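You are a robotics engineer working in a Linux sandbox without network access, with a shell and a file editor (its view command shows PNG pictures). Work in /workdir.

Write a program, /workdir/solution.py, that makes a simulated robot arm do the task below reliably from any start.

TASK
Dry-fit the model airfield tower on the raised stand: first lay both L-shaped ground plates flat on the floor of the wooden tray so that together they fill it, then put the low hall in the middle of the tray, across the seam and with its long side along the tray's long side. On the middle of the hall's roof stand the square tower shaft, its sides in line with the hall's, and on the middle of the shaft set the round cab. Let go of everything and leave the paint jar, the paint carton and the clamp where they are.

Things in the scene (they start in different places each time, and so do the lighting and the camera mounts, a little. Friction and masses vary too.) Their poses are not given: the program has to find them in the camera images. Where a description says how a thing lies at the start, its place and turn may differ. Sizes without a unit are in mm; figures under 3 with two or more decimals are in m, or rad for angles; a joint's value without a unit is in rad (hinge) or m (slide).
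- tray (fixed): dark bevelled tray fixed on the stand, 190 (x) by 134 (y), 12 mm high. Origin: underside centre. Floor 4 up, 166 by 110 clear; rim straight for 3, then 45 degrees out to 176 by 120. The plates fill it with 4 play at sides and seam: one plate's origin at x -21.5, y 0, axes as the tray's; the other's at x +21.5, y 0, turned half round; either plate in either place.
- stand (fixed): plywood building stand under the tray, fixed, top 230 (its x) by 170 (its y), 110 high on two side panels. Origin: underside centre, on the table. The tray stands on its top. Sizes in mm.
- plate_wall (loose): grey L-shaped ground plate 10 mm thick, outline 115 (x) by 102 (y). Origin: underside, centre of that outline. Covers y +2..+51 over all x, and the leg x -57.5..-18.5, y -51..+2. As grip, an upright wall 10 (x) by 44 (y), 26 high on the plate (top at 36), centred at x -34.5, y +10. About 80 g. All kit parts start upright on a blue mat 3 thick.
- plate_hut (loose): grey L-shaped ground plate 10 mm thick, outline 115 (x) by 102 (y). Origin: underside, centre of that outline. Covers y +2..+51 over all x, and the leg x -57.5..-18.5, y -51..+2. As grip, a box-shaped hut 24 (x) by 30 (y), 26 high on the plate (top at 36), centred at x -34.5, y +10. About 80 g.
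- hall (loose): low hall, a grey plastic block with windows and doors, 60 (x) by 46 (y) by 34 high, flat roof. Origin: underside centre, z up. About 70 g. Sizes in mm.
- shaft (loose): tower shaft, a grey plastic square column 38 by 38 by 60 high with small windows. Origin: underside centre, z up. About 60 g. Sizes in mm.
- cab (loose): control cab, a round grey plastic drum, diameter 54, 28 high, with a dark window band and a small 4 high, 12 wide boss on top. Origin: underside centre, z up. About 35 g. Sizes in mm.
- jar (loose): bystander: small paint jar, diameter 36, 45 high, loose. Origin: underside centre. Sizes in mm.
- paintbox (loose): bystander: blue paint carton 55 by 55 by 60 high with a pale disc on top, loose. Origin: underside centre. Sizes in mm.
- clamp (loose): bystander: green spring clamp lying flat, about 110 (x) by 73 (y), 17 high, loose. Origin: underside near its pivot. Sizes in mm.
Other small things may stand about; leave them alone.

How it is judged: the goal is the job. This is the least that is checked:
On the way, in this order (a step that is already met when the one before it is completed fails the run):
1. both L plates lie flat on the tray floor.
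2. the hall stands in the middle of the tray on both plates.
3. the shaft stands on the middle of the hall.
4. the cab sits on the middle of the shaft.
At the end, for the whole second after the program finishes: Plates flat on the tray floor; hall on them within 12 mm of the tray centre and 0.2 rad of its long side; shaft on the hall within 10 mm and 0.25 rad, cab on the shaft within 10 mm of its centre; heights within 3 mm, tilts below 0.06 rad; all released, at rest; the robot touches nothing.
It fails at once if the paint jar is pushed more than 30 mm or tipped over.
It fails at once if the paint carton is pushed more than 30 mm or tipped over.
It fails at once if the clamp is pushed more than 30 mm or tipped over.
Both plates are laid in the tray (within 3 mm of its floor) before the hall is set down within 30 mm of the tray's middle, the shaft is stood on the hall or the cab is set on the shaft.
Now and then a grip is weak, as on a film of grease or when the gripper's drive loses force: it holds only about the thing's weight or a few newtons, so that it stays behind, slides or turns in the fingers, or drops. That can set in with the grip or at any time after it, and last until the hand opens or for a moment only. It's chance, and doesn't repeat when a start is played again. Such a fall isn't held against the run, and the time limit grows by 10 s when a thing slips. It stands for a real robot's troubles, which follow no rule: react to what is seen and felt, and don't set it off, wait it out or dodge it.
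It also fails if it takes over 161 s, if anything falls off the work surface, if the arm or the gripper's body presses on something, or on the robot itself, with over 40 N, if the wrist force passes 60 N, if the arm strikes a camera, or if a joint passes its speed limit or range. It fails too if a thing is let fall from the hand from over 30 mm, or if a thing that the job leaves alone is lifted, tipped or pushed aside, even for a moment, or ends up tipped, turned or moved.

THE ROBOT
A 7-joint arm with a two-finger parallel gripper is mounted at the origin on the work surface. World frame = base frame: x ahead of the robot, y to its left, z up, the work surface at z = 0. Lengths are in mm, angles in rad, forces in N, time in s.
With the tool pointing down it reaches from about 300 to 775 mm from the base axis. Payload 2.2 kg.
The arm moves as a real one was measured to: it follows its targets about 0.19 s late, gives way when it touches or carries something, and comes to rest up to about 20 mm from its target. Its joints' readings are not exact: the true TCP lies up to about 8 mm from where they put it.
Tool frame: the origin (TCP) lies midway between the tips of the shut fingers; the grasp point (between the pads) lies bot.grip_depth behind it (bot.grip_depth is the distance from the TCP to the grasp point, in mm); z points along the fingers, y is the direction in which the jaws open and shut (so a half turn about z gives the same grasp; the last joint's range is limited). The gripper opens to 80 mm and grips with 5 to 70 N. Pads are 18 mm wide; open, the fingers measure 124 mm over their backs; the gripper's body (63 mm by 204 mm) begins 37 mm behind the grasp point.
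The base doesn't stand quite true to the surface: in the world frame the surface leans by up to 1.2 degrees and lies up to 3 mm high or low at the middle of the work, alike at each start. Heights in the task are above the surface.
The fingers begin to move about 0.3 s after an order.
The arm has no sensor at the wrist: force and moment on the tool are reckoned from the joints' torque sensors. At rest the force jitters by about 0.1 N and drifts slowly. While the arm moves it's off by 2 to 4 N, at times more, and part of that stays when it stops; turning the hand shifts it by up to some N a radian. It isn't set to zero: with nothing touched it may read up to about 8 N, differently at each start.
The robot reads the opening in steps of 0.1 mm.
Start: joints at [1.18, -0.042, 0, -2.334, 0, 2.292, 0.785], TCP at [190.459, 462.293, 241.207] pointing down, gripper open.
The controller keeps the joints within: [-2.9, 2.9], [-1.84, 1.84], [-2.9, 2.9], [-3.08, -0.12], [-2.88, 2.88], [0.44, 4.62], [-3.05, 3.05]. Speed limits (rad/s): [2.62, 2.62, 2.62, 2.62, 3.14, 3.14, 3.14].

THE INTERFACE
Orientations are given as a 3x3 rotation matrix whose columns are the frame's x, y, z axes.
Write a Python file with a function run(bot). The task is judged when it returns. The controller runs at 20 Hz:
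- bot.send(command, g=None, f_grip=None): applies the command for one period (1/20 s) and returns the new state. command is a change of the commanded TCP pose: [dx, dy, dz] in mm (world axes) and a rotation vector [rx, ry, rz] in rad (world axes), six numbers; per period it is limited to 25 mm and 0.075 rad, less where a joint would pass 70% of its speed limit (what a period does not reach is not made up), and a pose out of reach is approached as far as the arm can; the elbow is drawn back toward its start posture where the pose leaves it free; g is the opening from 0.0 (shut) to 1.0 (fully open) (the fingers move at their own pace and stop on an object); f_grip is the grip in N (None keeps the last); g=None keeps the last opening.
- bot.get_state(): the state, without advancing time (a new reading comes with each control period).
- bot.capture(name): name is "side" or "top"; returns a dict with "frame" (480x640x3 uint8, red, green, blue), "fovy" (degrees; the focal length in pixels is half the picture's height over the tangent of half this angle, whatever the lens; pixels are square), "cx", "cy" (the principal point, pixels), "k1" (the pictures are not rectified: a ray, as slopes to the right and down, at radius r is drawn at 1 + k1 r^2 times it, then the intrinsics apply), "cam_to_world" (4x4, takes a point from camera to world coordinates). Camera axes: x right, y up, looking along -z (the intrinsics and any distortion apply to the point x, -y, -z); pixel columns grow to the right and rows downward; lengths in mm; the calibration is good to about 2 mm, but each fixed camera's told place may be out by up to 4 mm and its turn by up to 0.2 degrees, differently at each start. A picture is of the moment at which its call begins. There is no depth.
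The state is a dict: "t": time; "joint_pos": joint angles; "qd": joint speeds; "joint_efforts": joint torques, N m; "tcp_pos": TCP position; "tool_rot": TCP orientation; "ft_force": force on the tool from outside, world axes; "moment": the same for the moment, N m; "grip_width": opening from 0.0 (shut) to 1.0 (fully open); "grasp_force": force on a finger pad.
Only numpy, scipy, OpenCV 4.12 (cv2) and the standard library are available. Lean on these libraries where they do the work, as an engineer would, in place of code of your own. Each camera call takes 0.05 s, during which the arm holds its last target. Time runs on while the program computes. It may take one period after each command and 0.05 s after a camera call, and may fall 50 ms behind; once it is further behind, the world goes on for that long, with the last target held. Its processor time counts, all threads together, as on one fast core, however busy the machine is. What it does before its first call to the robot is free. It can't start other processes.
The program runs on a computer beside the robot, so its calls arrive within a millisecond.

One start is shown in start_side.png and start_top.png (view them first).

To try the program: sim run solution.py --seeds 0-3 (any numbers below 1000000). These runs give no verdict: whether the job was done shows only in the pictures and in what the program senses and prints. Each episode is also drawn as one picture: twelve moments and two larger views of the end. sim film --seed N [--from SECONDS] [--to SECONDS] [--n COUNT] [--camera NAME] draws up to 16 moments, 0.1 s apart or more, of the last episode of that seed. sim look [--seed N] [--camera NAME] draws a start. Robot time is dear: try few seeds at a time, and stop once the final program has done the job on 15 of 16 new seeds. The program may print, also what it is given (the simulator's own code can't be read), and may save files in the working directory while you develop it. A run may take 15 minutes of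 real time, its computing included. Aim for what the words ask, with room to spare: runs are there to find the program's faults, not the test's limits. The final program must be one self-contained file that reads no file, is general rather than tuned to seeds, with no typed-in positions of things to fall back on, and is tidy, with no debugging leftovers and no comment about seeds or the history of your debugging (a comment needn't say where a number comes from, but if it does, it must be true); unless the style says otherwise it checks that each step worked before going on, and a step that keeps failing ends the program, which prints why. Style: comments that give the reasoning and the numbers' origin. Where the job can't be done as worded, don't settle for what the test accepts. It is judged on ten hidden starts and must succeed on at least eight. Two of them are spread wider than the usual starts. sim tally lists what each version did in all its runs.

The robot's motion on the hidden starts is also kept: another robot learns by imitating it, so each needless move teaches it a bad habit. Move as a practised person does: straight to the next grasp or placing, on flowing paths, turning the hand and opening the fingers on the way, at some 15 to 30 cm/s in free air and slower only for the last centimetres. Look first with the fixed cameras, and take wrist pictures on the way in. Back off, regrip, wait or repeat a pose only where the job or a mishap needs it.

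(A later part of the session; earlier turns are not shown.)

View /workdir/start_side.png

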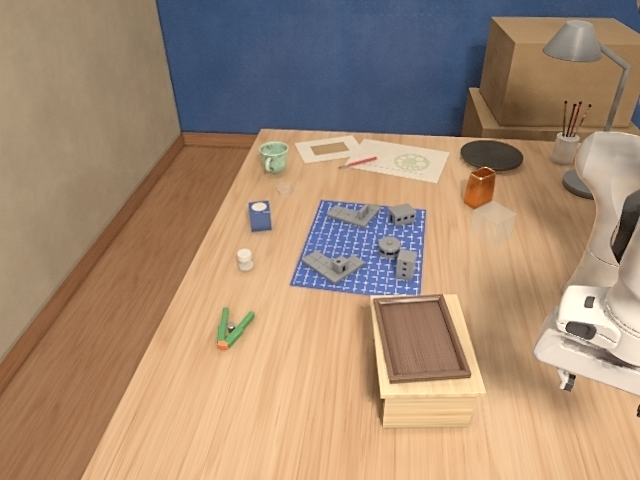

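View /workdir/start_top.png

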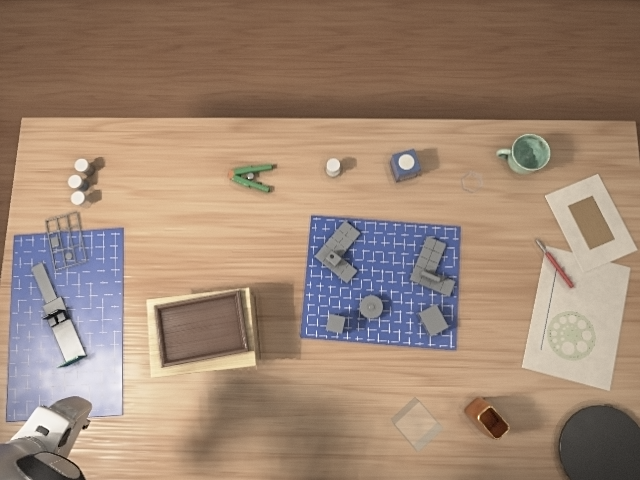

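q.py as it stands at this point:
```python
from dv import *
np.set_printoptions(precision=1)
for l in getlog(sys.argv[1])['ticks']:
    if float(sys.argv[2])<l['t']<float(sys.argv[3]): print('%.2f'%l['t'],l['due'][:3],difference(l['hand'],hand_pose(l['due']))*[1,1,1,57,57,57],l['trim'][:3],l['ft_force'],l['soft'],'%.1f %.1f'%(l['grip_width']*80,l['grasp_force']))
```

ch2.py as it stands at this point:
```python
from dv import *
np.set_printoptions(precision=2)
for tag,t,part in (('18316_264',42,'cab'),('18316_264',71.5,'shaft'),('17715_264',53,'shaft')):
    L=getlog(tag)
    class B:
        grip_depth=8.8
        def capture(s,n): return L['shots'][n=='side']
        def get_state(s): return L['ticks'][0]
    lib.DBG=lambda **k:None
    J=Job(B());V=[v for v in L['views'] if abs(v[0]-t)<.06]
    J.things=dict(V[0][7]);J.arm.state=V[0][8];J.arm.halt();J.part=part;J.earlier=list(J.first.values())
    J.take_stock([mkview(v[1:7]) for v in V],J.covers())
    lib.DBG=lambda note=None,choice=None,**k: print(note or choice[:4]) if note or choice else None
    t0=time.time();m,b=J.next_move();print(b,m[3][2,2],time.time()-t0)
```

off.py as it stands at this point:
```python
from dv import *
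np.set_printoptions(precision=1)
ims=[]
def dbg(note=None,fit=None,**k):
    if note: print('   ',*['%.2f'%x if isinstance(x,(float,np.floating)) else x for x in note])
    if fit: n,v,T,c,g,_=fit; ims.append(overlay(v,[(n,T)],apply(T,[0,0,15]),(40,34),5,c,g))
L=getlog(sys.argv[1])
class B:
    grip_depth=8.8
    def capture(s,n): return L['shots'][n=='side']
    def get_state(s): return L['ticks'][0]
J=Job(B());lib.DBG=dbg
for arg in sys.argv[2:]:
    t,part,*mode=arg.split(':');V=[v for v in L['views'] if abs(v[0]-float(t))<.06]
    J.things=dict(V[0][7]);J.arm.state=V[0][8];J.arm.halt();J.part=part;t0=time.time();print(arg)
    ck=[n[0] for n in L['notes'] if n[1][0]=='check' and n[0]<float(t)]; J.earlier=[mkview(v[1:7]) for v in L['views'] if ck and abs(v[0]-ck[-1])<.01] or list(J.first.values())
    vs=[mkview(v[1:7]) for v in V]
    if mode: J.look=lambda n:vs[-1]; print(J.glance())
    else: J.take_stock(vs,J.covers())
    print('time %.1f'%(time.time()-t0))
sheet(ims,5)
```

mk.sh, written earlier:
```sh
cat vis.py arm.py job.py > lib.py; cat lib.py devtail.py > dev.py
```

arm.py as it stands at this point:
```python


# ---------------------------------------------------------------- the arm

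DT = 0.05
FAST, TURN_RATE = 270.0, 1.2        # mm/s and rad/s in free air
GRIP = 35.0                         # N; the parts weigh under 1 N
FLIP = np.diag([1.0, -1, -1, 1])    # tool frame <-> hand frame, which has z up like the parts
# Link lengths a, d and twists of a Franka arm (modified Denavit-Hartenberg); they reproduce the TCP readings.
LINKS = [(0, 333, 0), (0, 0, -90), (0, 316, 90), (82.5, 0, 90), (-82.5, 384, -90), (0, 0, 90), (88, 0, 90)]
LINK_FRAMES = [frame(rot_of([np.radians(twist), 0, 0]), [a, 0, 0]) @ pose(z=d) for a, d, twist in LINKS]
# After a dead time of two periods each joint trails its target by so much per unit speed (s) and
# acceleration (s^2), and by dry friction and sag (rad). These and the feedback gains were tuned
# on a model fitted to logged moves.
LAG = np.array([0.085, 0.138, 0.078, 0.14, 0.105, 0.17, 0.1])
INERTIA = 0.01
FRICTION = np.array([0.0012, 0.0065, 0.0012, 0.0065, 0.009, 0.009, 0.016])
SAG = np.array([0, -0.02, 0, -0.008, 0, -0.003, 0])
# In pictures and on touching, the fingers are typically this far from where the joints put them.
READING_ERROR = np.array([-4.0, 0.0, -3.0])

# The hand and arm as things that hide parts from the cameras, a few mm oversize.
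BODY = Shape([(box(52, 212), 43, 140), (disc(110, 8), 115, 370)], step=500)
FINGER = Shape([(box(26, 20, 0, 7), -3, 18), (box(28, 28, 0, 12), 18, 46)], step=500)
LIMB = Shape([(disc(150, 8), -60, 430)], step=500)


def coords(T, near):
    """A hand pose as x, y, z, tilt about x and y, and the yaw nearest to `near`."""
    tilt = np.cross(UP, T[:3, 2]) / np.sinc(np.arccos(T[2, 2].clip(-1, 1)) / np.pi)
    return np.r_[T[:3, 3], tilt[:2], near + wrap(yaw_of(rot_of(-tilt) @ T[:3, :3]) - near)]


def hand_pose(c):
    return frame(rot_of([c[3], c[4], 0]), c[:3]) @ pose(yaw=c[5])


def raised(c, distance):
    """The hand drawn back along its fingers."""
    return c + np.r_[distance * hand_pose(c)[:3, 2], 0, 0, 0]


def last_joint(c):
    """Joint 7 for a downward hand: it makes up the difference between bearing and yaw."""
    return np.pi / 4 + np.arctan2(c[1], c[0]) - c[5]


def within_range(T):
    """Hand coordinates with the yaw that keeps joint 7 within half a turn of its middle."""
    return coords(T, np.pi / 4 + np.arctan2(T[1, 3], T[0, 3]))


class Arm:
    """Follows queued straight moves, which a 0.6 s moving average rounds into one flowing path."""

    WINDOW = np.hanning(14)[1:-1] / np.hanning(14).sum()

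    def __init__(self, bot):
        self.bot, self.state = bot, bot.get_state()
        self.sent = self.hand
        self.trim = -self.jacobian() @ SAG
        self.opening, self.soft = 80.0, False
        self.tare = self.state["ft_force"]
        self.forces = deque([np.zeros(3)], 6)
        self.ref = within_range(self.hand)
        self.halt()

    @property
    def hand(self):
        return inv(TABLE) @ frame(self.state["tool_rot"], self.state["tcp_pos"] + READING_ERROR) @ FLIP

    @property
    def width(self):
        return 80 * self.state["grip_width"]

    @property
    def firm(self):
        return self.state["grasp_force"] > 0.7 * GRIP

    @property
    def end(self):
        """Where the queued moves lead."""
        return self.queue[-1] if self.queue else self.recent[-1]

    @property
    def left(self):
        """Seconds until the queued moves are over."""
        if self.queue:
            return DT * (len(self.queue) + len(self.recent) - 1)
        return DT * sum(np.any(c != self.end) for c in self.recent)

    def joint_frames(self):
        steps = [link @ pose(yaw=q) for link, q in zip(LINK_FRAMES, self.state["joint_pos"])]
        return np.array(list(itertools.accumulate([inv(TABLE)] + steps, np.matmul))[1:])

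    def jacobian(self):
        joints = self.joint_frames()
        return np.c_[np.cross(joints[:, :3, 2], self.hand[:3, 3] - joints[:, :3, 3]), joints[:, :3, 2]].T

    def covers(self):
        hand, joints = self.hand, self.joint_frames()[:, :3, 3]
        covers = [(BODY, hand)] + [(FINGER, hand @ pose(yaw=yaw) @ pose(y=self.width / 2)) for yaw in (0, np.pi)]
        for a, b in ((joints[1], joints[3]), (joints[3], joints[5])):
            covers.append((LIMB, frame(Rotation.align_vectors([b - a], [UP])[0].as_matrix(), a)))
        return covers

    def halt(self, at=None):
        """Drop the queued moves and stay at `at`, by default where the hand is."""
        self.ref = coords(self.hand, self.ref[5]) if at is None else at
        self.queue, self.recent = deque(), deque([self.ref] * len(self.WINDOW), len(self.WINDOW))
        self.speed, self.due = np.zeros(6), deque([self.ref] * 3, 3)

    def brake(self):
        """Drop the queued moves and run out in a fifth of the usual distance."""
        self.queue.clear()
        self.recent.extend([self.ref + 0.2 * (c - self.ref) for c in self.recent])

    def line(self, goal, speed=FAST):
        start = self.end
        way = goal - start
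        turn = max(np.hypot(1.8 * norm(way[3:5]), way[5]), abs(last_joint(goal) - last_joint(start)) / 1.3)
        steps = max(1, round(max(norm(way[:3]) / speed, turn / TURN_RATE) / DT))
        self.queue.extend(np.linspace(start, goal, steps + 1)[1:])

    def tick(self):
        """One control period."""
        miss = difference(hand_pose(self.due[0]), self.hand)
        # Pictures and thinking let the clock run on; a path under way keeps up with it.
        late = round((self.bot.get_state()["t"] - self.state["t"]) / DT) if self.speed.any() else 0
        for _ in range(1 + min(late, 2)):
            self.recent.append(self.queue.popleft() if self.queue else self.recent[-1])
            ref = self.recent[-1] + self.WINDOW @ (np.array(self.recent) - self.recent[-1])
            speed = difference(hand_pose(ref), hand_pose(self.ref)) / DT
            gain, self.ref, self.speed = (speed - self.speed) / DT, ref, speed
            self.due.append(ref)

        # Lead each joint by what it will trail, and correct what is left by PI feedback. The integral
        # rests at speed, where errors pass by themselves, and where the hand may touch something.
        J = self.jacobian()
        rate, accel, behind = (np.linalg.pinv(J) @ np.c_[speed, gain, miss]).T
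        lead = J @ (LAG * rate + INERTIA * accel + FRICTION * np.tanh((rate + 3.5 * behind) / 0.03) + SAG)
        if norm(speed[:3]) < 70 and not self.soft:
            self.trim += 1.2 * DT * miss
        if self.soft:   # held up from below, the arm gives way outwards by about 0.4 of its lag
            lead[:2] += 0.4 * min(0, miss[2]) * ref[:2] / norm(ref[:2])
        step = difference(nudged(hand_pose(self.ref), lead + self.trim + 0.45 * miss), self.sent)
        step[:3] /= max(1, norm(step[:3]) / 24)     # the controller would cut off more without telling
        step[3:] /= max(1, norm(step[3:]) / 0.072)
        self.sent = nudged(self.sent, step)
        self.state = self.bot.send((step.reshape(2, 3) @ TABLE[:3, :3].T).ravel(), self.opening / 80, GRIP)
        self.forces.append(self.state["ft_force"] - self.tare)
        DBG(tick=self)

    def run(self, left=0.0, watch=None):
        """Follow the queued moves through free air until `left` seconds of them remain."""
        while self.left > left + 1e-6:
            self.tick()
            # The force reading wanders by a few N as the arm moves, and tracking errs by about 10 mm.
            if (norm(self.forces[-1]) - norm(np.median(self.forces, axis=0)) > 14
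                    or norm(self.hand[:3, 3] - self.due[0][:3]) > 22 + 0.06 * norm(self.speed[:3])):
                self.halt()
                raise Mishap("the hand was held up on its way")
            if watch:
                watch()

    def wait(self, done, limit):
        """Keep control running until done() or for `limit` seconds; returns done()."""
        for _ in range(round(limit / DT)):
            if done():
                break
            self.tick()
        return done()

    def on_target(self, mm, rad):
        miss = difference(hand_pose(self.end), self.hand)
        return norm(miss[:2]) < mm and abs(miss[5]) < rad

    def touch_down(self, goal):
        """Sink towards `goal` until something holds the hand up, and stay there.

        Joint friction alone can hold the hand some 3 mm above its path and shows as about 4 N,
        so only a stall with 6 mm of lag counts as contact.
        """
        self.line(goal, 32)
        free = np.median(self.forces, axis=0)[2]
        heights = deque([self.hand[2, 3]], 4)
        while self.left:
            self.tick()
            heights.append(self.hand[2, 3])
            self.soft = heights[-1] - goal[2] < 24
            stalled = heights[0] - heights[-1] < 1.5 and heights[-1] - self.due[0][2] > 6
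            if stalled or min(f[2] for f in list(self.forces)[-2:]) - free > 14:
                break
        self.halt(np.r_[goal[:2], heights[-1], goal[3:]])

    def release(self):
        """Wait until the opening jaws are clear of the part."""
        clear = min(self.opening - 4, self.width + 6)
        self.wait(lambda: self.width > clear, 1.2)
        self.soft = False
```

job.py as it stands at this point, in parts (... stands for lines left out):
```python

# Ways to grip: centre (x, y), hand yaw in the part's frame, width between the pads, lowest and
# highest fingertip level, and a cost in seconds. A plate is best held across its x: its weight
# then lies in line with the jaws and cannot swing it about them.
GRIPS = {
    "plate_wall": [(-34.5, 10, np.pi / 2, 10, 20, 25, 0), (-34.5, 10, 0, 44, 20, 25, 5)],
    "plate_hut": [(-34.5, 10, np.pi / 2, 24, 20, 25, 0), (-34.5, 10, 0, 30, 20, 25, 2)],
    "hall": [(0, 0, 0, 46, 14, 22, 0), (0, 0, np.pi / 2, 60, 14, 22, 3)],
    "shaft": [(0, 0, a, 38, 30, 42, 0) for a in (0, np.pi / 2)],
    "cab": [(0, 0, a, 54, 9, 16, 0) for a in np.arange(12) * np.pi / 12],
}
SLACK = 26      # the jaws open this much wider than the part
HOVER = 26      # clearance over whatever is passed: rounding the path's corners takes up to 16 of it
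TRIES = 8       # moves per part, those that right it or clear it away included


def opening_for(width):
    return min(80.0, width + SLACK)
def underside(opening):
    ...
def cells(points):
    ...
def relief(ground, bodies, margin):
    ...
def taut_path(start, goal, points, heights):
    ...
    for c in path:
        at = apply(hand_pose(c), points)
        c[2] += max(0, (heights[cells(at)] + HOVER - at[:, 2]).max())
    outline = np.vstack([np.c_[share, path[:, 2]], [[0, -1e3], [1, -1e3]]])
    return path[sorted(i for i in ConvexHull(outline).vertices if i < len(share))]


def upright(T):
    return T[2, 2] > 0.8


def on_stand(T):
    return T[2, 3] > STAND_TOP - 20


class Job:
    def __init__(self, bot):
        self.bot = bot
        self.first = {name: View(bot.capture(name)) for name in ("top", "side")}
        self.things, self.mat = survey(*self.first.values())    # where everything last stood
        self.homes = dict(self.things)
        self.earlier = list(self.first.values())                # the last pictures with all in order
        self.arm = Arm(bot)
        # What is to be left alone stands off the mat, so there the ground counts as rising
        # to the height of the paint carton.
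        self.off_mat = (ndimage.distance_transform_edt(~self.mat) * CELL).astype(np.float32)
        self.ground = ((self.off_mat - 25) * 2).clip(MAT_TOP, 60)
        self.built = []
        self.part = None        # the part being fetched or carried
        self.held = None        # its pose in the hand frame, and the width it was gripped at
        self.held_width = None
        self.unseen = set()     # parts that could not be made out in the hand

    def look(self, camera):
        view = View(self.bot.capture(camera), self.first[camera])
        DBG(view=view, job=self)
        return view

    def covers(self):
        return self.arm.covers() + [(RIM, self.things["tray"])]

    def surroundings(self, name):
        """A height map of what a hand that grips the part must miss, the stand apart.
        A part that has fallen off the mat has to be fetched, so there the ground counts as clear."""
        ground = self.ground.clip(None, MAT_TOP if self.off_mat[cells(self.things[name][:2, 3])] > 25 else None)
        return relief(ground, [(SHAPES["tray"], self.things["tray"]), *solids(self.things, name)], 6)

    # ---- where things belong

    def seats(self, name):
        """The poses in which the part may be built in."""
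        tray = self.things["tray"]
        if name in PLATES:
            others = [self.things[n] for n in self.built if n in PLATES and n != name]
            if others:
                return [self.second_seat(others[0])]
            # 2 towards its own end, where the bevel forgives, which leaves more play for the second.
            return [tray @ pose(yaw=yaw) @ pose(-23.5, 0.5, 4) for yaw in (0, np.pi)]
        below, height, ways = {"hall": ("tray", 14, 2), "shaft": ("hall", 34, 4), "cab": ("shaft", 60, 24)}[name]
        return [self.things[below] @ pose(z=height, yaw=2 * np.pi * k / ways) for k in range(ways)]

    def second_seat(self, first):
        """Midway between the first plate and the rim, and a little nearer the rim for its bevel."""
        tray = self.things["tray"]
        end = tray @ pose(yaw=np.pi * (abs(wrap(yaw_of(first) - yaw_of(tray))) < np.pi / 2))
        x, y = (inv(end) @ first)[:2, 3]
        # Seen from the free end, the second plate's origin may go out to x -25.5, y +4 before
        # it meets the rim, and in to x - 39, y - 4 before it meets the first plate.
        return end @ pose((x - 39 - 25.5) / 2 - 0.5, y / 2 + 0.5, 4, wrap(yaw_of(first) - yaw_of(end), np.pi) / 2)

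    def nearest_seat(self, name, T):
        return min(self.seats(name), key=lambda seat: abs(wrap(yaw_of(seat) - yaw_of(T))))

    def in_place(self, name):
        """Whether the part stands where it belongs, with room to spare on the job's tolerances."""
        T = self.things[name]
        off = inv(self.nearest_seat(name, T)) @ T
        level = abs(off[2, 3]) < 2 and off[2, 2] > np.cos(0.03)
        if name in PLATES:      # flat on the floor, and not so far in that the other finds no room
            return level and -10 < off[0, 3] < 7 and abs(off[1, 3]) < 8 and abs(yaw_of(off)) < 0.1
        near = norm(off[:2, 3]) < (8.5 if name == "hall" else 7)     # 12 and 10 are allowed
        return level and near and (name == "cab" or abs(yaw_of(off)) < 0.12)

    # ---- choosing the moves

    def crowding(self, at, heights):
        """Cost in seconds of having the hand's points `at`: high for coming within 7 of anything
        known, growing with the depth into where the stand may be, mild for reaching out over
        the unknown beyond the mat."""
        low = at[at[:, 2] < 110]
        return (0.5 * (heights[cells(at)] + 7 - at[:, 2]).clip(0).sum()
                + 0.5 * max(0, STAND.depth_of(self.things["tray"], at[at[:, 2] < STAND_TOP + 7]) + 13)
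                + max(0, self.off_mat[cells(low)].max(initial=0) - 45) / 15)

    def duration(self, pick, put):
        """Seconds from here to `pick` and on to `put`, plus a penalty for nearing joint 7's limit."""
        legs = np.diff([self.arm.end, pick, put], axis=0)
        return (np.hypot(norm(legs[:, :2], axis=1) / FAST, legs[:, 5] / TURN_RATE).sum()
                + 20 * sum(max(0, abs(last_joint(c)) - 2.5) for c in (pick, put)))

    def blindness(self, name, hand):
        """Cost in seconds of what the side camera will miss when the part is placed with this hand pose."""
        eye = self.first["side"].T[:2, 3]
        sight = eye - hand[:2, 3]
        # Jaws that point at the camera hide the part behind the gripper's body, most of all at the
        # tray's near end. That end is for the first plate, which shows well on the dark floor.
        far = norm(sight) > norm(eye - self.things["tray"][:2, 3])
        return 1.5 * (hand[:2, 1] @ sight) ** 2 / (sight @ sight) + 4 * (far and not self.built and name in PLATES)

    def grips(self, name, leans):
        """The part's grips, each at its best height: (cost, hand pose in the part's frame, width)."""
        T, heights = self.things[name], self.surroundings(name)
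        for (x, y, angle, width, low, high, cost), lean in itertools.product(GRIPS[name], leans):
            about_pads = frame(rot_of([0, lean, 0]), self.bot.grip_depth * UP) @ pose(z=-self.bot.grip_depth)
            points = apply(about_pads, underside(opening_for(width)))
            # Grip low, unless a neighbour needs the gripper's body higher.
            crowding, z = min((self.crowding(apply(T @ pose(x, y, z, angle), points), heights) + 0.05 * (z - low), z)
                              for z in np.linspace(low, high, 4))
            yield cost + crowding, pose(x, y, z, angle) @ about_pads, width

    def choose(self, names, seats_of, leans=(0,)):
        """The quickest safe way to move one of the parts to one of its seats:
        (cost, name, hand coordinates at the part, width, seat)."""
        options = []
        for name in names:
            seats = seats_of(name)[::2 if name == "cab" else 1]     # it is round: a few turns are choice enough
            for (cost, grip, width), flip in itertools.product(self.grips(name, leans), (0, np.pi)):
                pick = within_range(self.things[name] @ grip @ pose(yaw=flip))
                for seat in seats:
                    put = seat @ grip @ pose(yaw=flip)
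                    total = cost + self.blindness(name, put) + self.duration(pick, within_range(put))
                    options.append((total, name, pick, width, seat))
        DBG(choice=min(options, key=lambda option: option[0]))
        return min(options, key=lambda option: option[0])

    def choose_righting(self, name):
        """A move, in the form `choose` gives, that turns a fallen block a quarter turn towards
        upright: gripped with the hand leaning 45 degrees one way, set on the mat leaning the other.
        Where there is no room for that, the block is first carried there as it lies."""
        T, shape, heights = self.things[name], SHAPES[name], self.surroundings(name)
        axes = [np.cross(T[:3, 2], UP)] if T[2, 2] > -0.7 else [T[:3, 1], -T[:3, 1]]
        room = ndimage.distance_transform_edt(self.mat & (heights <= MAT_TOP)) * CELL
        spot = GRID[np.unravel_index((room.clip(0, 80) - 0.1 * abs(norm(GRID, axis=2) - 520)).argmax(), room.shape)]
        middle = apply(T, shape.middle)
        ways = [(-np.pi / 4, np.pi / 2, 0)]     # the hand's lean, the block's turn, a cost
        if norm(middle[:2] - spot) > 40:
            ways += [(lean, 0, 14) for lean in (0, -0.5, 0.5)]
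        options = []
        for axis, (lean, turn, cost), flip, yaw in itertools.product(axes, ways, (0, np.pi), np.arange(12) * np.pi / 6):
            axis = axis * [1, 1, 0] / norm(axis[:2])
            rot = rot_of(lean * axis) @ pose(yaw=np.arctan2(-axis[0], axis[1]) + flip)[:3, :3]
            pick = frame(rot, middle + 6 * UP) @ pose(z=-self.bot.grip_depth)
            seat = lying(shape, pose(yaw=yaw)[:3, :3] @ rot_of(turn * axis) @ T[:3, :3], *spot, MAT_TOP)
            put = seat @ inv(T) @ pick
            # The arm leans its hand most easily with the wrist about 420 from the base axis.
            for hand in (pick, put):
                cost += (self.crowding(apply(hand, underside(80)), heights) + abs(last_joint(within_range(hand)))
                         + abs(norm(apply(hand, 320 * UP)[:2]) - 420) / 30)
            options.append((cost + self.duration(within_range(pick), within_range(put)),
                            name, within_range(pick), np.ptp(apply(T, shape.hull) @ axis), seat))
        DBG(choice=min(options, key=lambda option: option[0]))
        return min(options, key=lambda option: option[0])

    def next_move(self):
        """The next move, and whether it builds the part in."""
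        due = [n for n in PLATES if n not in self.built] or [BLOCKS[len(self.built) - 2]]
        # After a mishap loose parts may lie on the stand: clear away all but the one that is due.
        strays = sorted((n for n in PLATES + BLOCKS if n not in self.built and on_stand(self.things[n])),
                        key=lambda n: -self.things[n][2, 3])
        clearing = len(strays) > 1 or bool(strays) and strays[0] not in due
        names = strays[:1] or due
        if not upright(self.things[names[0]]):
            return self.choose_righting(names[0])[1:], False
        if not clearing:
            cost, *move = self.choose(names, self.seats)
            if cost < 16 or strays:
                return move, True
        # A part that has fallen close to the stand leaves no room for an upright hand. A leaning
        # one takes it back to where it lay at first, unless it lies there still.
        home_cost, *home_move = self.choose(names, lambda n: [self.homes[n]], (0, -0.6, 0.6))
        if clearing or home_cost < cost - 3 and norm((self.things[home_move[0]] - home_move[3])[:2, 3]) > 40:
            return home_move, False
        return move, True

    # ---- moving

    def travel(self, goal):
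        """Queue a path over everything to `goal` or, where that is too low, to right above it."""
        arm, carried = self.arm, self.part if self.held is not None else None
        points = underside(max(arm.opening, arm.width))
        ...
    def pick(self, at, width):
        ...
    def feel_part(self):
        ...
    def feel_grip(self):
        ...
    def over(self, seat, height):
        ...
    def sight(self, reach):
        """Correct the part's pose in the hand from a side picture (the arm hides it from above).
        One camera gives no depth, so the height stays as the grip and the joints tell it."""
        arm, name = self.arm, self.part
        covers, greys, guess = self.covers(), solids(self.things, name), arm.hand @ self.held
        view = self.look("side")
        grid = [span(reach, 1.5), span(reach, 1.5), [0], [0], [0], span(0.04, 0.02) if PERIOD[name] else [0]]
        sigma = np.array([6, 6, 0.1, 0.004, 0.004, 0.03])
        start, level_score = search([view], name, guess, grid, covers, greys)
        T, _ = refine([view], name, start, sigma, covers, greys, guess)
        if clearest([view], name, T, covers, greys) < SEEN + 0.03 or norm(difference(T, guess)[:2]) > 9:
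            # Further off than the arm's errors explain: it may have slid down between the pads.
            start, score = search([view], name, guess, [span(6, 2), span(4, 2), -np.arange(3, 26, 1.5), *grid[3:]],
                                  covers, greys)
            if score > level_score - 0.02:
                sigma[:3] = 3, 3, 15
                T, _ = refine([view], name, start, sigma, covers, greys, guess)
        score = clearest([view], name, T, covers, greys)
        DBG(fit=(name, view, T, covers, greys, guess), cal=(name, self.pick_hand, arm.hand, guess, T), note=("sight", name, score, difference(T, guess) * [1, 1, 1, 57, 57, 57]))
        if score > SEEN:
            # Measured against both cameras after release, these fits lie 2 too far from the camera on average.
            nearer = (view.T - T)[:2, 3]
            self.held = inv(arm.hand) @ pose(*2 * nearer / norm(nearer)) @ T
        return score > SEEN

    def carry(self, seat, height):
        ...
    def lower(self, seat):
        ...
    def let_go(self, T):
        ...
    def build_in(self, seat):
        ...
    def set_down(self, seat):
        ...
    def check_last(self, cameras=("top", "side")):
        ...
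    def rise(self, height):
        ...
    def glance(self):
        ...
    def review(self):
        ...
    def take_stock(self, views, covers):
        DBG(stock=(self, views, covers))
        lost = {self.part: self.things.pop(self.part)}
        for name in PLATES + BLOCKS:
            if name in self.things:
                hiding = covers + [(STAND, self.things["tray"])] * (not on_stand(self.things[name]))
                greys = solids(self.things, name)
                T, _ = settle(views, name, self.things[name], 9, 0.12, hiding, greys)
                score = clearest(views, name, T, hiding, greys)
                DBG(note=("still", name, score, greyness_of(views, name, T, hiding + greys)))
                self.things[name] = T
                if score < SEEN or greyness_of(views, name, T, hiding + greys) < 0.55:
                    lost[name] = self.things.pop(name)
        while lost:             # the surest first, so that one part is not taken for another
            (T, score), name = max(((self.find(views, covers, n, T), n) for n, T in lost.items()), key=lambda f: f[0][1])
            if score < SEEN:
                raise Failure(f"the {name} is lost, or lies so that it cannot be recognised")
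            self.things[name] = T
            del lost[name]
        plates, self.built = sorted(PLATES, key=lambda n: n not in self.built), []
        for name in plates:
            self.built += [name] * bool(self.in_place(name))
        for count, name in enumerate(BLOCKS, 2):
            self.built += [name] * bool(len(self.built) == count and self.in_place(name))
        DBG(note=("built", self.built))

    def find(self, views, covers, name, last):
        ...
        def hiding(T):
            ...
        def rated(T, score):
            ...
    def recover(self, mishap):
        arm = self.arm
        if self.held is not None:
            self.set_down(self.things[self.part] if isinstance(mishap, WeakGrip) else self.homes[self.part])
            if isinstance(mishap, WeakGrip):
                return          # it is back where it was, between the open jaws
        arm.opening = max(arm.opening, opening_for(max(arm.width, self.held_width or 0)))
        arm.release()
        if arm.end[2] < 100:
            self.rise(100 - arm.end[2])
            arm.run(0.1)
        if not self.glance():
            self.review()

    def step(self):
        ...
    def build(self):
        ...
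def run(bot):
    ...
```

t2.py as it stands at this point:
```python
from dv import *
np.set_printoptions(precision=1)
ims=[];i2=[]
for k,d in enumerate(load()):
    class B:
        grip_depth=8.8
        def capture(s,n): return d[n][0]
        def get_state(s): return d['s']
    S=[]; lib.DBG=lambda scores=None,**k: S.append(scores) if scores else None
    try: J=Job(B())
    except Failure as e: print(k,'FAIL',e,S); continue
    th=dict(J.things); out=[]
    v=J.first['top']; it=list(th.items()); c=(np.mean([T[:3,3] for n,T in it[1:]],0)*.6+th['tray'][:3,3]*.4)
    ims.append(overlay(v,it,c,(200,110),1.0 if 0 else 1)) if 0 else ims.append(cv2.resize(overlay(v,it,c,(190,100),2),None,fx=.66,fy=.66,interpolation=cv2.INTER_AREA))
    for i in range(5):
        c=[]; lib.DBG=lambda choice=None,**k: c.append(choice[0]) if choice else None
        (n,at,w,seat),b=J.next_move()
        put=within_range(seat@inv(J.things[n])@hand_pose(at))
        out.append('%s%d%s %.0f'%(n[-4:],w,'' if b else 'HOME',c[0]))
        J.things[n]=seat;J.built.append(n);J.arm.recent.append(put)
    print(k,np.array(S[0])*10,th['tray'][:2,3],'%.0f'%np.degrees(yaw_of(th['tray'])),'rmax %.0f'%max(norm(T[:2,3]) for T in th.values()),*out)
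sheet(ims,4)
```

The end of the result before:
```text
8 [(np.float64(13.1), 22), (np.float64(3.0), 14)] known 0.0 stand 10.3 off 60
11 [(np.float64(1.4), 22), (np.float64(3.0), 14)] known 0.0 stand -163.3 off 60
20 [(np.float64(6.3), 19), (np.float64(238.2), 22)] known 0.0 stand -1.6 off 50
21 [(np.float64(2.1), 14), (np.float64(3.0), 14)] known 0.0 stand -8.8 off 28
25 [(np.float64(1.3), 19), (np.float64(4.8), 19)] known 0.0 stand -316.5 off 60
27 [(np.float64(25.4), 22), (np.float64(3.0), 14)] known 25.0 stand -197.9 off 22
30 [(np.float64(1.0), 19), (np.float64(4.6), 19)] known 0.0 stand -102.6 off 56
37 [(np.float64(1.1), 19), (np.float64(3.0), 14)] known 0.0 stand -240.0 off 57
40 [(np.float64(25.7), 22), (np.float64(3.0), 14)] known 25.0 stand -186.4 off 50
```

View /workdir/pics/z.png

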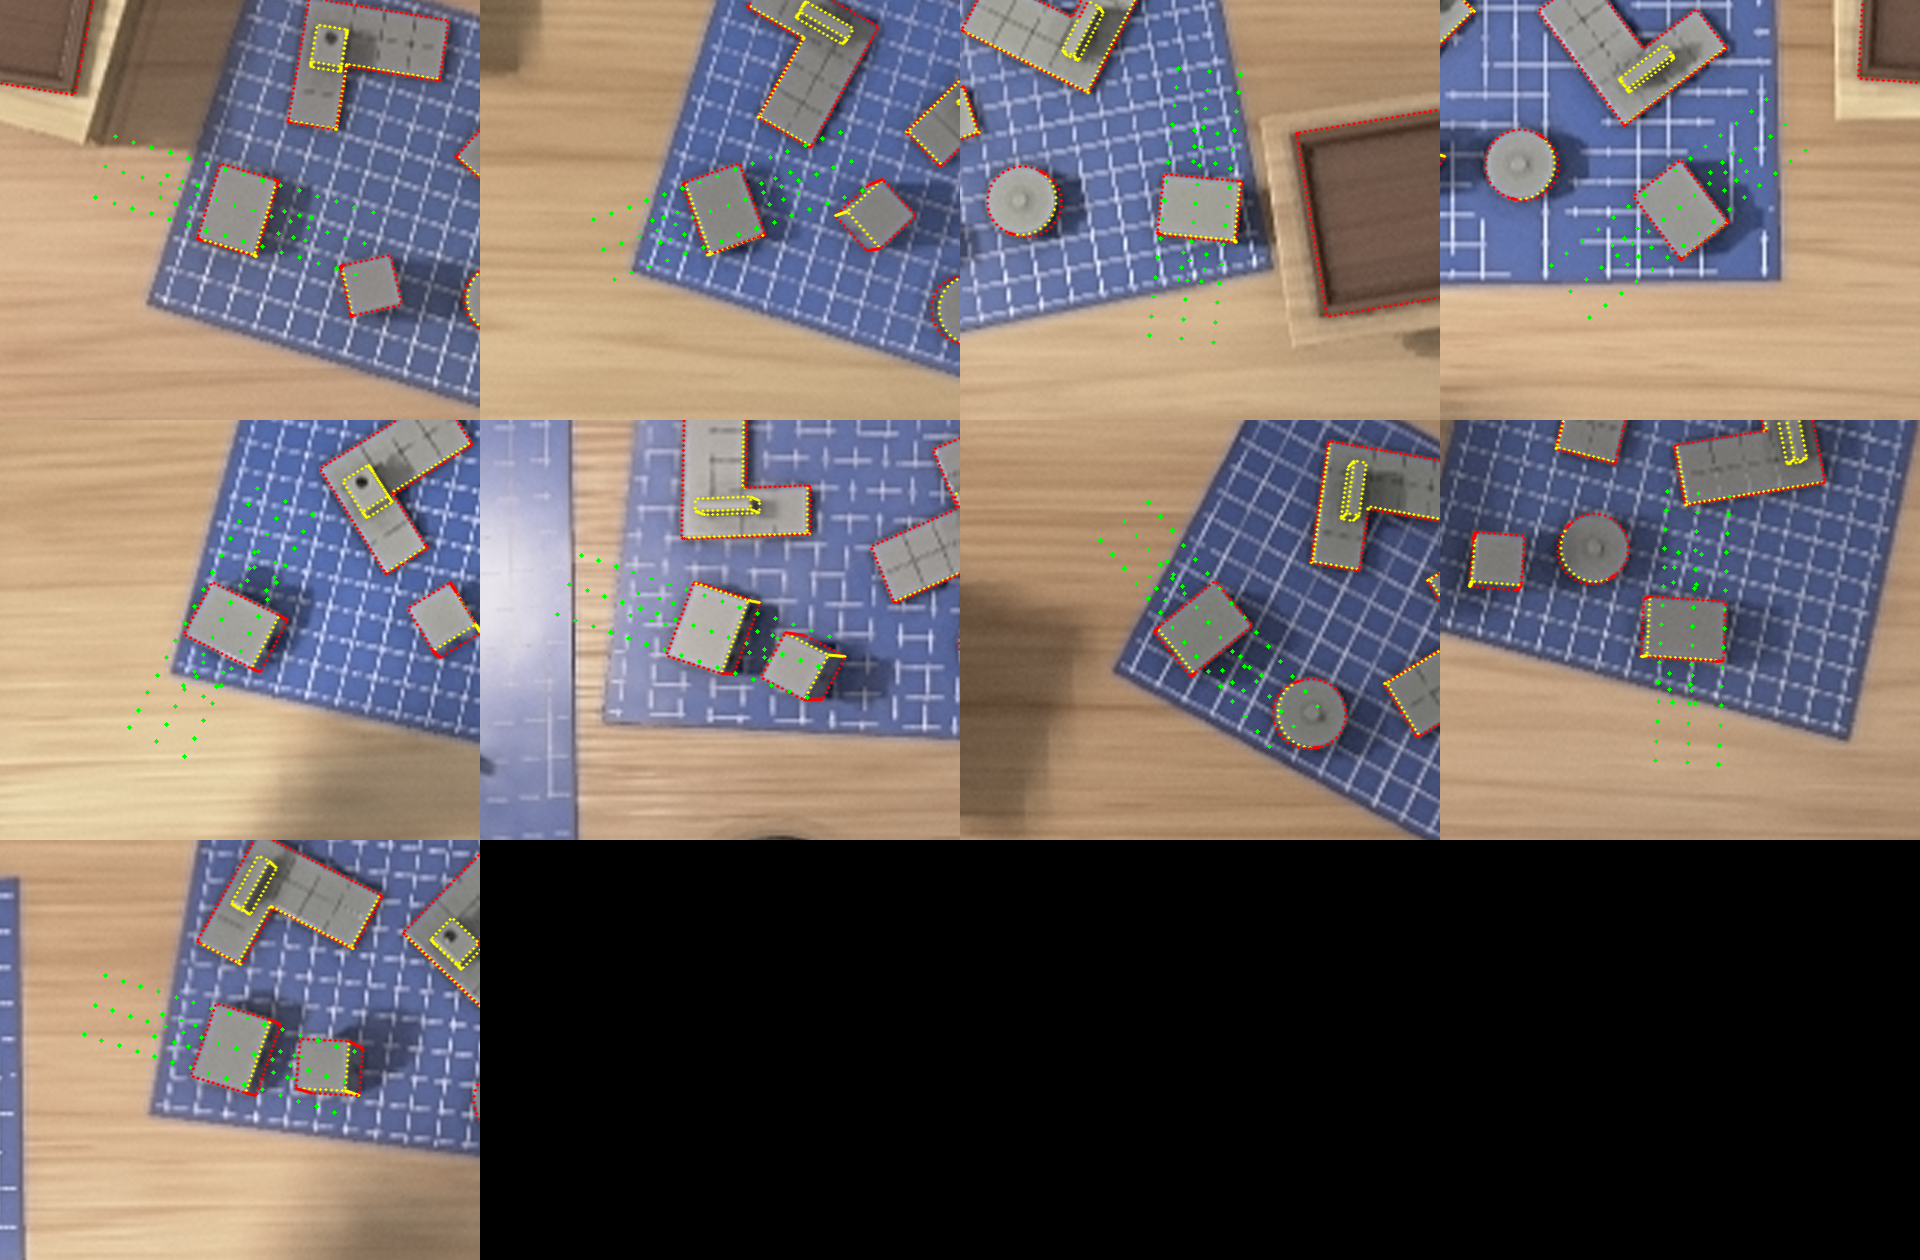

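```bash
cd /workdir && python3 q.py 19506_198 18.5 20.1 | cut -c1-130; python3 - <<'E'
def sub(f,a,b):
    s=open(f).read(); assert s.count(a)==1,(f,a,s.count(a)); open(f,'w').write(s.replace(a,b))
sub('arm.py','''        if self.soft:   # held up from below, the arm gives way outwards by about 0.4 of its lag
            lead[:2] += 0.4 * min(0, miss[2]) * ref[:2] / norm(ref[:2])
''','')
sub('arm.py','''        so only a stall with 6 mm of lag counts as contact.
        """
''','''        so only a stall with 6 mm of lag counts as contact. Pressed that much, the arm gives way
        outwards by about 2.5 mm, so the path leans inwards by as much.
        """
        goal = goal - np.r_[2.5 * goal[:2] / norm(goal[:2]), 0, 0, 0, 0]
''')
sub('job.py','''    "hall": [(0, 0, 0, 46, 14, 22, 0), (0, 0, np.pi / 2, 60, 14, 22, 3)],
''','''    "hall": [(0, 0, 0, 46, 14, 22, 0)],
''')
sub('job.py','''SLACK = 26 ''','''# Gripped by its ends the hall cannot be built in: the fingers would open against hut and wall.
SHIFTING_GRIPS = {**GRIPS, "hall": GRIPS["hall"] + [(0, 0, np.pi / 2, 60, 14, 22, 0)]}
SLACK = 26 ''')
sub('job.py','''        return 1.5 * (hand[:2, 1] @ sight) ** 2 / (sight @ sight) + 4 * (far and not self.built and name in PLATES)
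''','''        hidden = (hand[:2, 1] @ sight) ** 2 / (sight @ sight)
        return 1.5 * hidden + 4 * (far and not self.built) if name in PLATES else 8 * hidden
''')
sub('job.py','''        # Jaws that point at the camera hide the part behind the gripper's body, most of all at the
        # tray's near end. That end is for the first plate, which shows well on the dark floor.
''','''        # Jaws that point at the camera hide a block behind the gripper's body, and much of a plate at
        # the tray's near end. That end is for the first plate, which shows well on the dark floor.
''')
s=open('job.py').read()
i=s.index('    def grips(self'); j=s.index('    def choose_righting')
s=s[:i]+'''    def grips(self, name, shifting):
        """The part's grips, each at its best height: (cost, hand pose in the part's frame, width).
        For merely shifting it the hand may also lean, which makes room beside the stand."""
        T, heights = self.things[name], self.surroundings(name)
        grips, leans = (SHIFTING_GRIPS, (0, -0.6, 0.6)) if shifting else (GRIPS, (0,))
        for (x, y, angle, width, low, high, cost), lean in itertools.product(grips[name], leans):
            about_pads = frame(rot_of([0, lean, 0]), self.bot.grip_depth * UP) @ pose(z=-self.bot.grip_depth)
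            points = apply(about_pads, underside(opening_for(width)))
            # Grip low, unless a neighbour needs the gripper's body higher.
            crowding, z = min((self.crowding(apply(T @ pose(x, y, z, angle), points), heights) + 0.05 * (z - low), z)
                              for z in np.linspace(low, high, 4))
            yield cost + crowding + 2 * abs(lean), pose(x, y, z, angle) @ about_pads, width

    def choose(self, names, shifting=False):
        """The quickest safe way to build one of the parts in, or to shift it to open ground:
        (cost, name, hand coordinates at the part, width, seat)."""
        options = []
        for name in names:
            seats = self.parking(name) if shifting else self.seats(name)
            for (cost, grip, width), flip in itertools.product(self.grips(name, shifting), (0, np.pi)):
                pick = within_range(self.things[name] @ grip @ pose(yaw=flip))
                for seat in seats:
                    put = seat @ grip @ pose(yaw=flip)
                    blindness = 0 if shifting else self.blindness(name, put)
                    options.append((cost + blindness + self.duration(pick, within_range(put)), name, pick, width, seat))
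        DBG(choice=min(options, key=lambda option: option[0]))
        return min(options, key=lambda option: option[0])

'''+s[j:]
i=s.index('        if not clearing:\n'); j=s.index('    # ---- moving')
s=s[:i]+'''        if clearing:
            return self.choose(names, shifting=True)[1:], False
        cost, *move = self.choose(names)
        if cost > 16:           # moves with room for the hand cost 2 to 10
            shift_cost, name, at, width, seat = self.choose(names, shifting=True)
            if shift_cost < cost - 3 and norm((self.things[name] - seat)[:2, 3]) > 40:
                return (name, at, width, seat), False
        return move, True

'''+s[j:]
open('job.py','w').write(s)
sub('job.py','''        room = ndimage.distance_transform_edt(self.mat & (heights <= MAT_TOP)) * CELL
        spot = GRID[np.unravel_index((room.clip(0, 80) - 0.1 * abs(norm(GRID, axis=2) - 520)).argmax(), room.shape)]
        middle = apply(T, shape.middle)
''','''        spot, middle = self.open_spot(name), apply(T, shape.middle)
''')
sub('job.py','''    def nearest_seat(self''','''    def open_spot(self, name):
        """A place on the mat with room all round, in easy reach and not far from the part."""
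        free = relief(self.ground, solids(self.things, name), 0) + relief(0 * self.ground, [(STAND, self.things["tray"])], 35)
        room = ndimage.distance_transform_edt(self.mat & (free <= MAT_TOP)) * CELL
        merit = (room.clip(0, 80) - 0.1 * abs(norm(GRID, axis=2) - 520)
                 - 0.05 * norm(GRID - self.things[name][:2, 3], axis=2))
        return GRID[np.unravel_index(merit.argmax(), merit.shape)]

    def parking(self, name):
        """The poses in which the part may be put aside."""
        if name in PLATES:
            return [self.homes[name]]
        spot = self.open_spot(name)
        return [pose(*spot, MAT_TOP, yaw) for yaw in np.arange(12) * np.pi / 6]

    def nearest_seat(self''')
sub('job.py','''    def nearest_seat(self, name, T):
        return min(self.seats(name), key=lambda seat: abs(wrap(yaw_of(seat) - yaw_of(T))))
''','''    def nearest_seat(self, name, T):
        return least_turn(self.seats(name), T)
''')
sub('job.py','''def upright(T):''','''def least_turn(poses, T):
    return min(poses, key=lambda other: abs(wrap(yaw_of(other) - yaw_of(T))))


def upright(T):''')
sub('job.py','"cab": ("shaft", 60, 24)','"cab": ("shaft", 60, 12)')
sub('job.py','''            self.set_down(self.things[self.part] if isinstance(mishap, WeakGrip) else self.homes[self.part])
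            if isinstance(mishap, WeakGrip):
                return          # it is back where it was, between the open jaws
''','''            last = self.things[self.part]
            if isinstance(mishap, WeakGrip):
                self.set_down(last)
                return          # it is back where it was, between the open jaws
            from_mat = self.mat[cells(last[:2, 3])] and not on_stand(last)
            self.set_down(last if from_mat or not upright(last) else least_turn(self.parking(self.part), last))
''')
sub('job.py','''        if score > SEEN:
            # Measured against both cameras after release, these fits lie 2 too far from the camera on average.
            nearer = (view.T - T)[:2, 3]
            self.held = inv(arm.hand) @ pose(*2 * nearer / norm(nearer)) @ T
        return score > SEEN
''','''        if score < SEEN + 0.08 * (norm(difference(T, guess)[:2]) > 9):     # a surprise needs better evidence
            return False
        # Compared with both cameras' view after release, such fits lie about 1.5 too far from the camera.
        nearer = (view.T - T)[:2, 3]
        self.held = inv(arm.hand) @ pose(*1.5 * nearer / norm(nearer)) @ T
        return True
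''')
sub('job.py','''                if score < SEEN or greyness_of(views, name, T, hiding + greys) < 0.55:
''','''                # A plate has many edges to show, and its joints can pass for some of them.
                if score < SEEN + 0.12 * (name in PLATES) or greyness_of(views, name, T, hiding + greys) < 0.8:
''')
E
sh mk.sh; python3 ch2.py; python3 off.py 19497_113 31.5:hall; sed -i 's/        J.things\[n\]=seat;J.built.append(n);J.arm/        J.things[n]=seat;J.built+=[n]*b;J.arm/; s/for i in range(5):/while len(J.built)<5:/' t2.py; python3 t2.py | cut -c1-3,40-
```

```text
18.55 [490.1  51.2  22.3] [-0.6  0.6  2.   0.2  0.2 -0.3] [ 2.  -0.6 -5.1] [ 3.4 -1.1  3.2] False 46.5 0.1
18.60 [490.1  51.2  22.3] [-0.5  0.4  2.   0.2  0.1 -0.3] [ 2.  -0.6 -5.2] [ 3.2 -0.5  4.2] False 45.6 34.8
18.65 [489.6  51.6  24.3] [ 0.  -0.1 -0.  -0.  -0.   0. ] [ 2.  -0.6 -5.2] [ 3.1 -0.2  4.5] False 45.6 34.8
18.70 [489.6  51.6  24.3] [ 0.  -0.1 -0.  -0.1 -0.   0. ] [ 2.  -0.6 -5.2] [ 2.9 -1.   5.3] False 45.6 34.8
18.75 [489.6  51.6  24.4] [ 0.1 -0.1 -0.  -0.1 -0.   0. ] [ 2.  -0.6 -5.2] [ 3.5 -0.7  3.7] False 45.6 34.8
18.80 [489.6  51.6  24.6] [ 0.2 -0.  -0.3 -0.1 -0.   0. ] [ 2.  -0.6 -5.2] [ 3.4 -0.9  3.3] False 45.6 34.8
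18.85 [489.6  51.6  25.3] [ 0.3 -0.  -0.9 -0.1 -0.  -0. ] [ 2.  -0.6 -5.2] [ 3.5 -1.1  3. ] False 45.6 34.8
18.90 [489.6  51.6  26.6] [ 0.5 -0.  -1.9 -0.  -0.1 -0.1] [ 2.  -0.6 -5.1] [ 3.1 -0.9  2.1] False 45.6 34.8
18.95 [489.6  51.6  28.8] [ 1.  -0.1 -3.1  0.  -0.2 -0.1] [ 2.  -0.6 -5.1] [ 3.2 -0.6  0.2] False 45.7 9.0
19.00 [489.6  51.6  32.1] [ 1.6 -0.2 -4.4  0.  -0.2 -0.1] [ 1.9 -0.6 -4.9] [ 3.2  0.1 -0.3] False 45.7 5.8
19.05 [489.6  51.6  36.6] [ 2.  -0.5 -5.7  0.  -0.1 -0.1] [ 1.8 -0.6 -4.7] [ 2.  -0.7 -0.6] False 45.5 35.1
19.10 [489.6  51.6  37.7] [ 3.3 -0.6 -3.9  0.  -0.4 -0.1] [ 1.7 -0.5 -4.3] [ 2.  -2.1  0.6] False 45.5 35.0
19.15 [489.6  51.6  38.8] [ 4.  -0.6 -3.4  0.  -0.5 -0.1] [ 1.5 -0.5 -4.1] [ 1.9 -1.9  0.2] False 45.5 35.0
19.20 [489.6  51.6  39.7] [ 4.4 -0.6 -3.   0.  -0.6 -0.1] [ 1.2 -0.5 -3.9] [ 2.2 -1.8  0.6] False 45.5 35.0
19.25 [489.7  51.6  40.1] [ 4.7 -0.4 -2.6  0.  -0.6 -0.1] [ 1.  -0.4 -3.7] [ 2.1 -1.3  0.9] False 45.5 35.0
19.30 [489.7  51.6  39.7] [ 4.6 -0.1 -2.3  0.  -0.6 -0.1] [ 0.7 -0.4 -3.6] [ 2.5 -1.6  0.6] False 45.5 35.0
19.35 [489.8  51.6  38.6] [ 3.8  0.1 -1.7  0.  -0.5 -0.1] [ 0.4 -0.4 -3.4] [ 2.5 -1.4  2. ] False 45.5 35.0
19.40 [489.9  51.6  36.8] [ 2.6  0.4 -0.9  0.  -0.3 -0.1] [ 0.2 -0.4 -3.3] [ 2.9 -1.3  2.3] False 45.5 35.0
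19.45 [489.9  51.6  34.5] [ 1.3  0.5 -0.2 -0.  -0.1 -0.1] [ 0.  -0.4 -3.3] [ 3.7 -0.6  2.1] False 45.5 35.0
19.50 [490.   51.6  31.8] [ 0.2  0.6  0.4 -0.1  0.1 -0.1] [-0.  -0.5 -3.2] [ 2.9 -0.8  1.8] False 45.5 35.0
19.55 [490.1  51.6  29.2] [-0.5  0.7  0.9 -0.1  0.2 -0.1] [-0.  -0.5 -3.2] [-8.9 -2.8 34.3] True 45.5 35.0
19.60 [490.1  51.6  26.7] [ 0.2  0.7  3.5 -0.1  0.  -0.1] [-0.  -0.5 -3.2] [ 1.5 -1.6  5. ] True 45.5 35.0
19.65 [490.2  51.6  24.5] [ 0.6  0.7  5.6 -0.1 -0.1 -0.1] [-0.  -0.5 -3.2] [ 1.3 -1.9  5.8] True 45.5 35.0
19.70 [490.2  51.6  22.6] [ 0.9  0.7  7.5 -0.1 -0.2 -0.1] [-0.  -0.5 -3.2] [-0.  -1.9  8.1] True 45.5 35.0
19.75 [490.2  51.6  30. ] [ 1.3  0.6 -0.1 -0.1 -0.3 -0.1] [-0.  -0.5 -3.2] [-1.6 -2.2 10.6] True 45.5 35.0
19.80 [490.2  51.6  30. ] [ 1.5  0.6 -0.1 -0.1 -0.4 -0.1] [-0.  -0.5 -3.2] [-0.8 -2.2 10. ] True 45.5 35.0
19.85 [490.2  51.6  30. ] [ 1.5  0.6  0.  -0.  -0.4 -0. ] [-0.  -0.5 -3.2] [ 1.3 -2.1  3.7] True 45.5 35.0
19.90 [490.2  51.6  30. ] [ 1.5  0.6  0.   0.  -0.4  0. ] [-0.  -0.5 -3.2] [ 1.8 -2.   3.9] True 45.5 35.0
19.95 [490.2  51.6  30. ] [ 1.5  0.6  0.   0.1 -0.4  0. ] [-0.  -0.5 -3.2] [ 1.7 -1.6  3.8] True 45.5 35.0
20.00 [490.2  51.6  30. ] [ 1.5  0.6  0.   0.1 -0.4  0. ] [-0.  -0.5 -3.2] [ 1.7 -1.3  4. ] True 45.5 35.0
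20.05 [490.2  51.6  30. ] [ 1.6  0.5  0.   0.1 -0.4 -0. ] [-0.  -0.5 -3.2] [ 1.  -1.5  2.4] True 47.6 0.0
(np.float64(26.393403377150428), 'cab', array([520.07,  56.99,  16.69,   0.05,  -0.06,   1.31]), 54)
(np.float64(21.262195736091826), 'cab', array([521.25,  61.7 ,  18.56,   0.63,  -0.21,   1.32]), 54)
False 1.0 0.18993377685546875
(np.float64(41.363984134008696), 'shaft', array([548.18, 393.74,  17.28,  -0.43,  -0.26,   2.12]), np.float64(38.000000023492476))
False -7.605082426888984e-09 0.11965775489807129
(np.float64(18.91411946593482), 'shaft', array([602.69,  18.26,  18.78,   0.77,   0.17,   1.79]), np.float64(38.000000012515784))
False 1.0000000000000002 0.12285614013671875
31.5:hall
    still plate_wall 0.33 0.84
    still plate_hut 0.53 0.98
    still shaft 0.68 0.81
    still cab 0.71 0.77
    fits [(0.4, 3, 1), (0.33, 3, -1), (0.32, 3, 0), (0.2, 124, 1), (0.09, 3, 0), (0.0, 124, 1)]
    loose 0.40 0.41 6.80
    found hall 0.40 [463.5  85.6   3. ] [ 0. -0. 10.]
    fits [(0.34, 114, 1), (0.04, 3, 1), (0.0, 124, 1), (-0.1, 114, 1)]
    loose 0.34 0.49 10.87
    found plate_wall 0.45 [ 591.5 -172.3  113.4] [-0.8  1.1  9.9]
    fits [(0.7, 3, 1)]
    loose 0.70 0.72 2.10
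    found cab 0.70 [463.7  86.5   3. ] [-0. -0. 10.]
    fits [(0.2, 124, 1), (0.0, 124, 1), (-0.02, 124, -1), (-0.03, 124, 0), (-0.03, 124, 0), (-0.1, 114, 1)]
    loose 0.20 0.10 11.76
    found hall 0.20 [ 588.6 -117.5  124. ] [-0.  0. 10.]
    fits [(0.34, 114, 1), (0.0, 124, 1), (-0.1, 114, 1)]
    loose 0.34 0.49 10.87
    found plate_wall 0.45 [ 591.5 -172.3  113.4] [-0.8  1.1  9.9]
    fits [(0.0, 124, 1), (0.0, 124, 1), (-0.02, 124, -1), (-0.03, 124, 0), (-0.03, 124, 0), (-0.1, 114, 1)]
    loose 0.00 -0.10 12.03
    found hall 0.00 [ 588.6 -117.4  124. ] [-0.  0. 10.]
0 [ 65 rmax 695 _hut24 5 wall10 6 hall46 7 haft38 6 cab54 4
1 [ 70 rmax 710 _hut24 6 wall10 5 hall46 7 haft38 6 cab54 5
2 [ 100 rmax 665 _hut24 5 wall10 5 hall46 6 haft38 4 cab54 3
3 [4 rmax 717 wall10 6 _hut24 6 hall46 5 haft38 2 cab54 4
4 [ 100 rmax 597 _hut24 5 wall10 5 hall46 3 haft38 3 cab54 4
5 [ 98 rmax 639 _hut24 5 wall10 7 hall46 4 haft38 3 cab54 3
6 [0 rmax 673 _hut24 6 wall10 7 hall46 6 haft38 4 cab54 3
7 [ 91 rmax 687 wall10 5 _hut30 5 hall46 4 haft38 5 cab54 3
8 [0 rmax 699 _hut24 5 wall10 6 hall60HOME 17 hall46 5 haft38 4 cab54 4
9 [ 107 rmax 654 wall10 6 _hut24 5 hall46 4 haft38 3 cab54 4
10 ] 103 rmax 697 _hut24 5 wall44 10 hall46 5 haft38 5 cab54 3
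11 74 rmax 704 wall10 6 _hut24 6 hall46 7 haft38 6 cab54 5
12 ] 79 rmax 661 wall10 5 _hut30 7 hall46 5 haft38 3 cab54 3
13 100 rmax 658 _hut24 6 wall10 6 hall46 3 haft38 5 cab54 3
14 82 rmax 673 wall10 8 _hut30 7 hall46 5 haft38 5 cab54 4
15 ] 82 rmax 612 _hut24 5 wall10 4 hall46 4 haft38 6 cab54 2
16 112 rmax 694 _hut24 6 wall10 6 hall46 4 haft38 4 cab54 2
17 91 rmax 661 wall10 6 _hut24 7 hall46 5 haft38 2 cab54 3
18 ] 79 rmax 669 wall10 5 _hut24 4 hall46 3 haft38 4 cab54 3
19 79 rmax 695 _hut30 7 wall10 6 hall46 6 haft38 3 cab54 4
20 ] 98 rmax 680 _hut24 5 wall10 4 hall46 9 haft38 3 cab54 3
21 ] 87 rmax 640 wall10 6 _hut24 5 hall46 5 haft38 4 cab54 3
22 ] 112 rmax 685 wall10 5 _hut30 8 hall46 6 haft38 5 cab54 3
23 109 rmax 691 _hut24 6 wall10 6 hall46 5 haft38 3 cab54 4
24 107 rmax 708 _hut24 6 wall10 7 hall46 7 haft38 5 cab54 4
25 ] 70 rmax 647 _hut24 5 wall10 5 hall46 7 haft38 4 cab54 3
26 92 rmax 719 wall10 6 _hut24 4 hall46 3 haft38 4 cab54 3
27 ] 76 rmax 668 wall10 5 _hut24 4 hall46 31 haft38 5 cab54 3
Traceback (most recent call last):
  File "/workdir/off.py", line 19, in <module>
    else: J.take_stock(vs,J.covers())
          ~~~~~~~~~~~~^^^^^^^^^^^^^^^
  File "/workdir/lib.py", line 1278, in take_stock
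    raise Failure(f"the {name} is lost, or lies so that it cannot be recognised")
lib.Failure: the hall is lost, or lies so that it cannot be recognised
```

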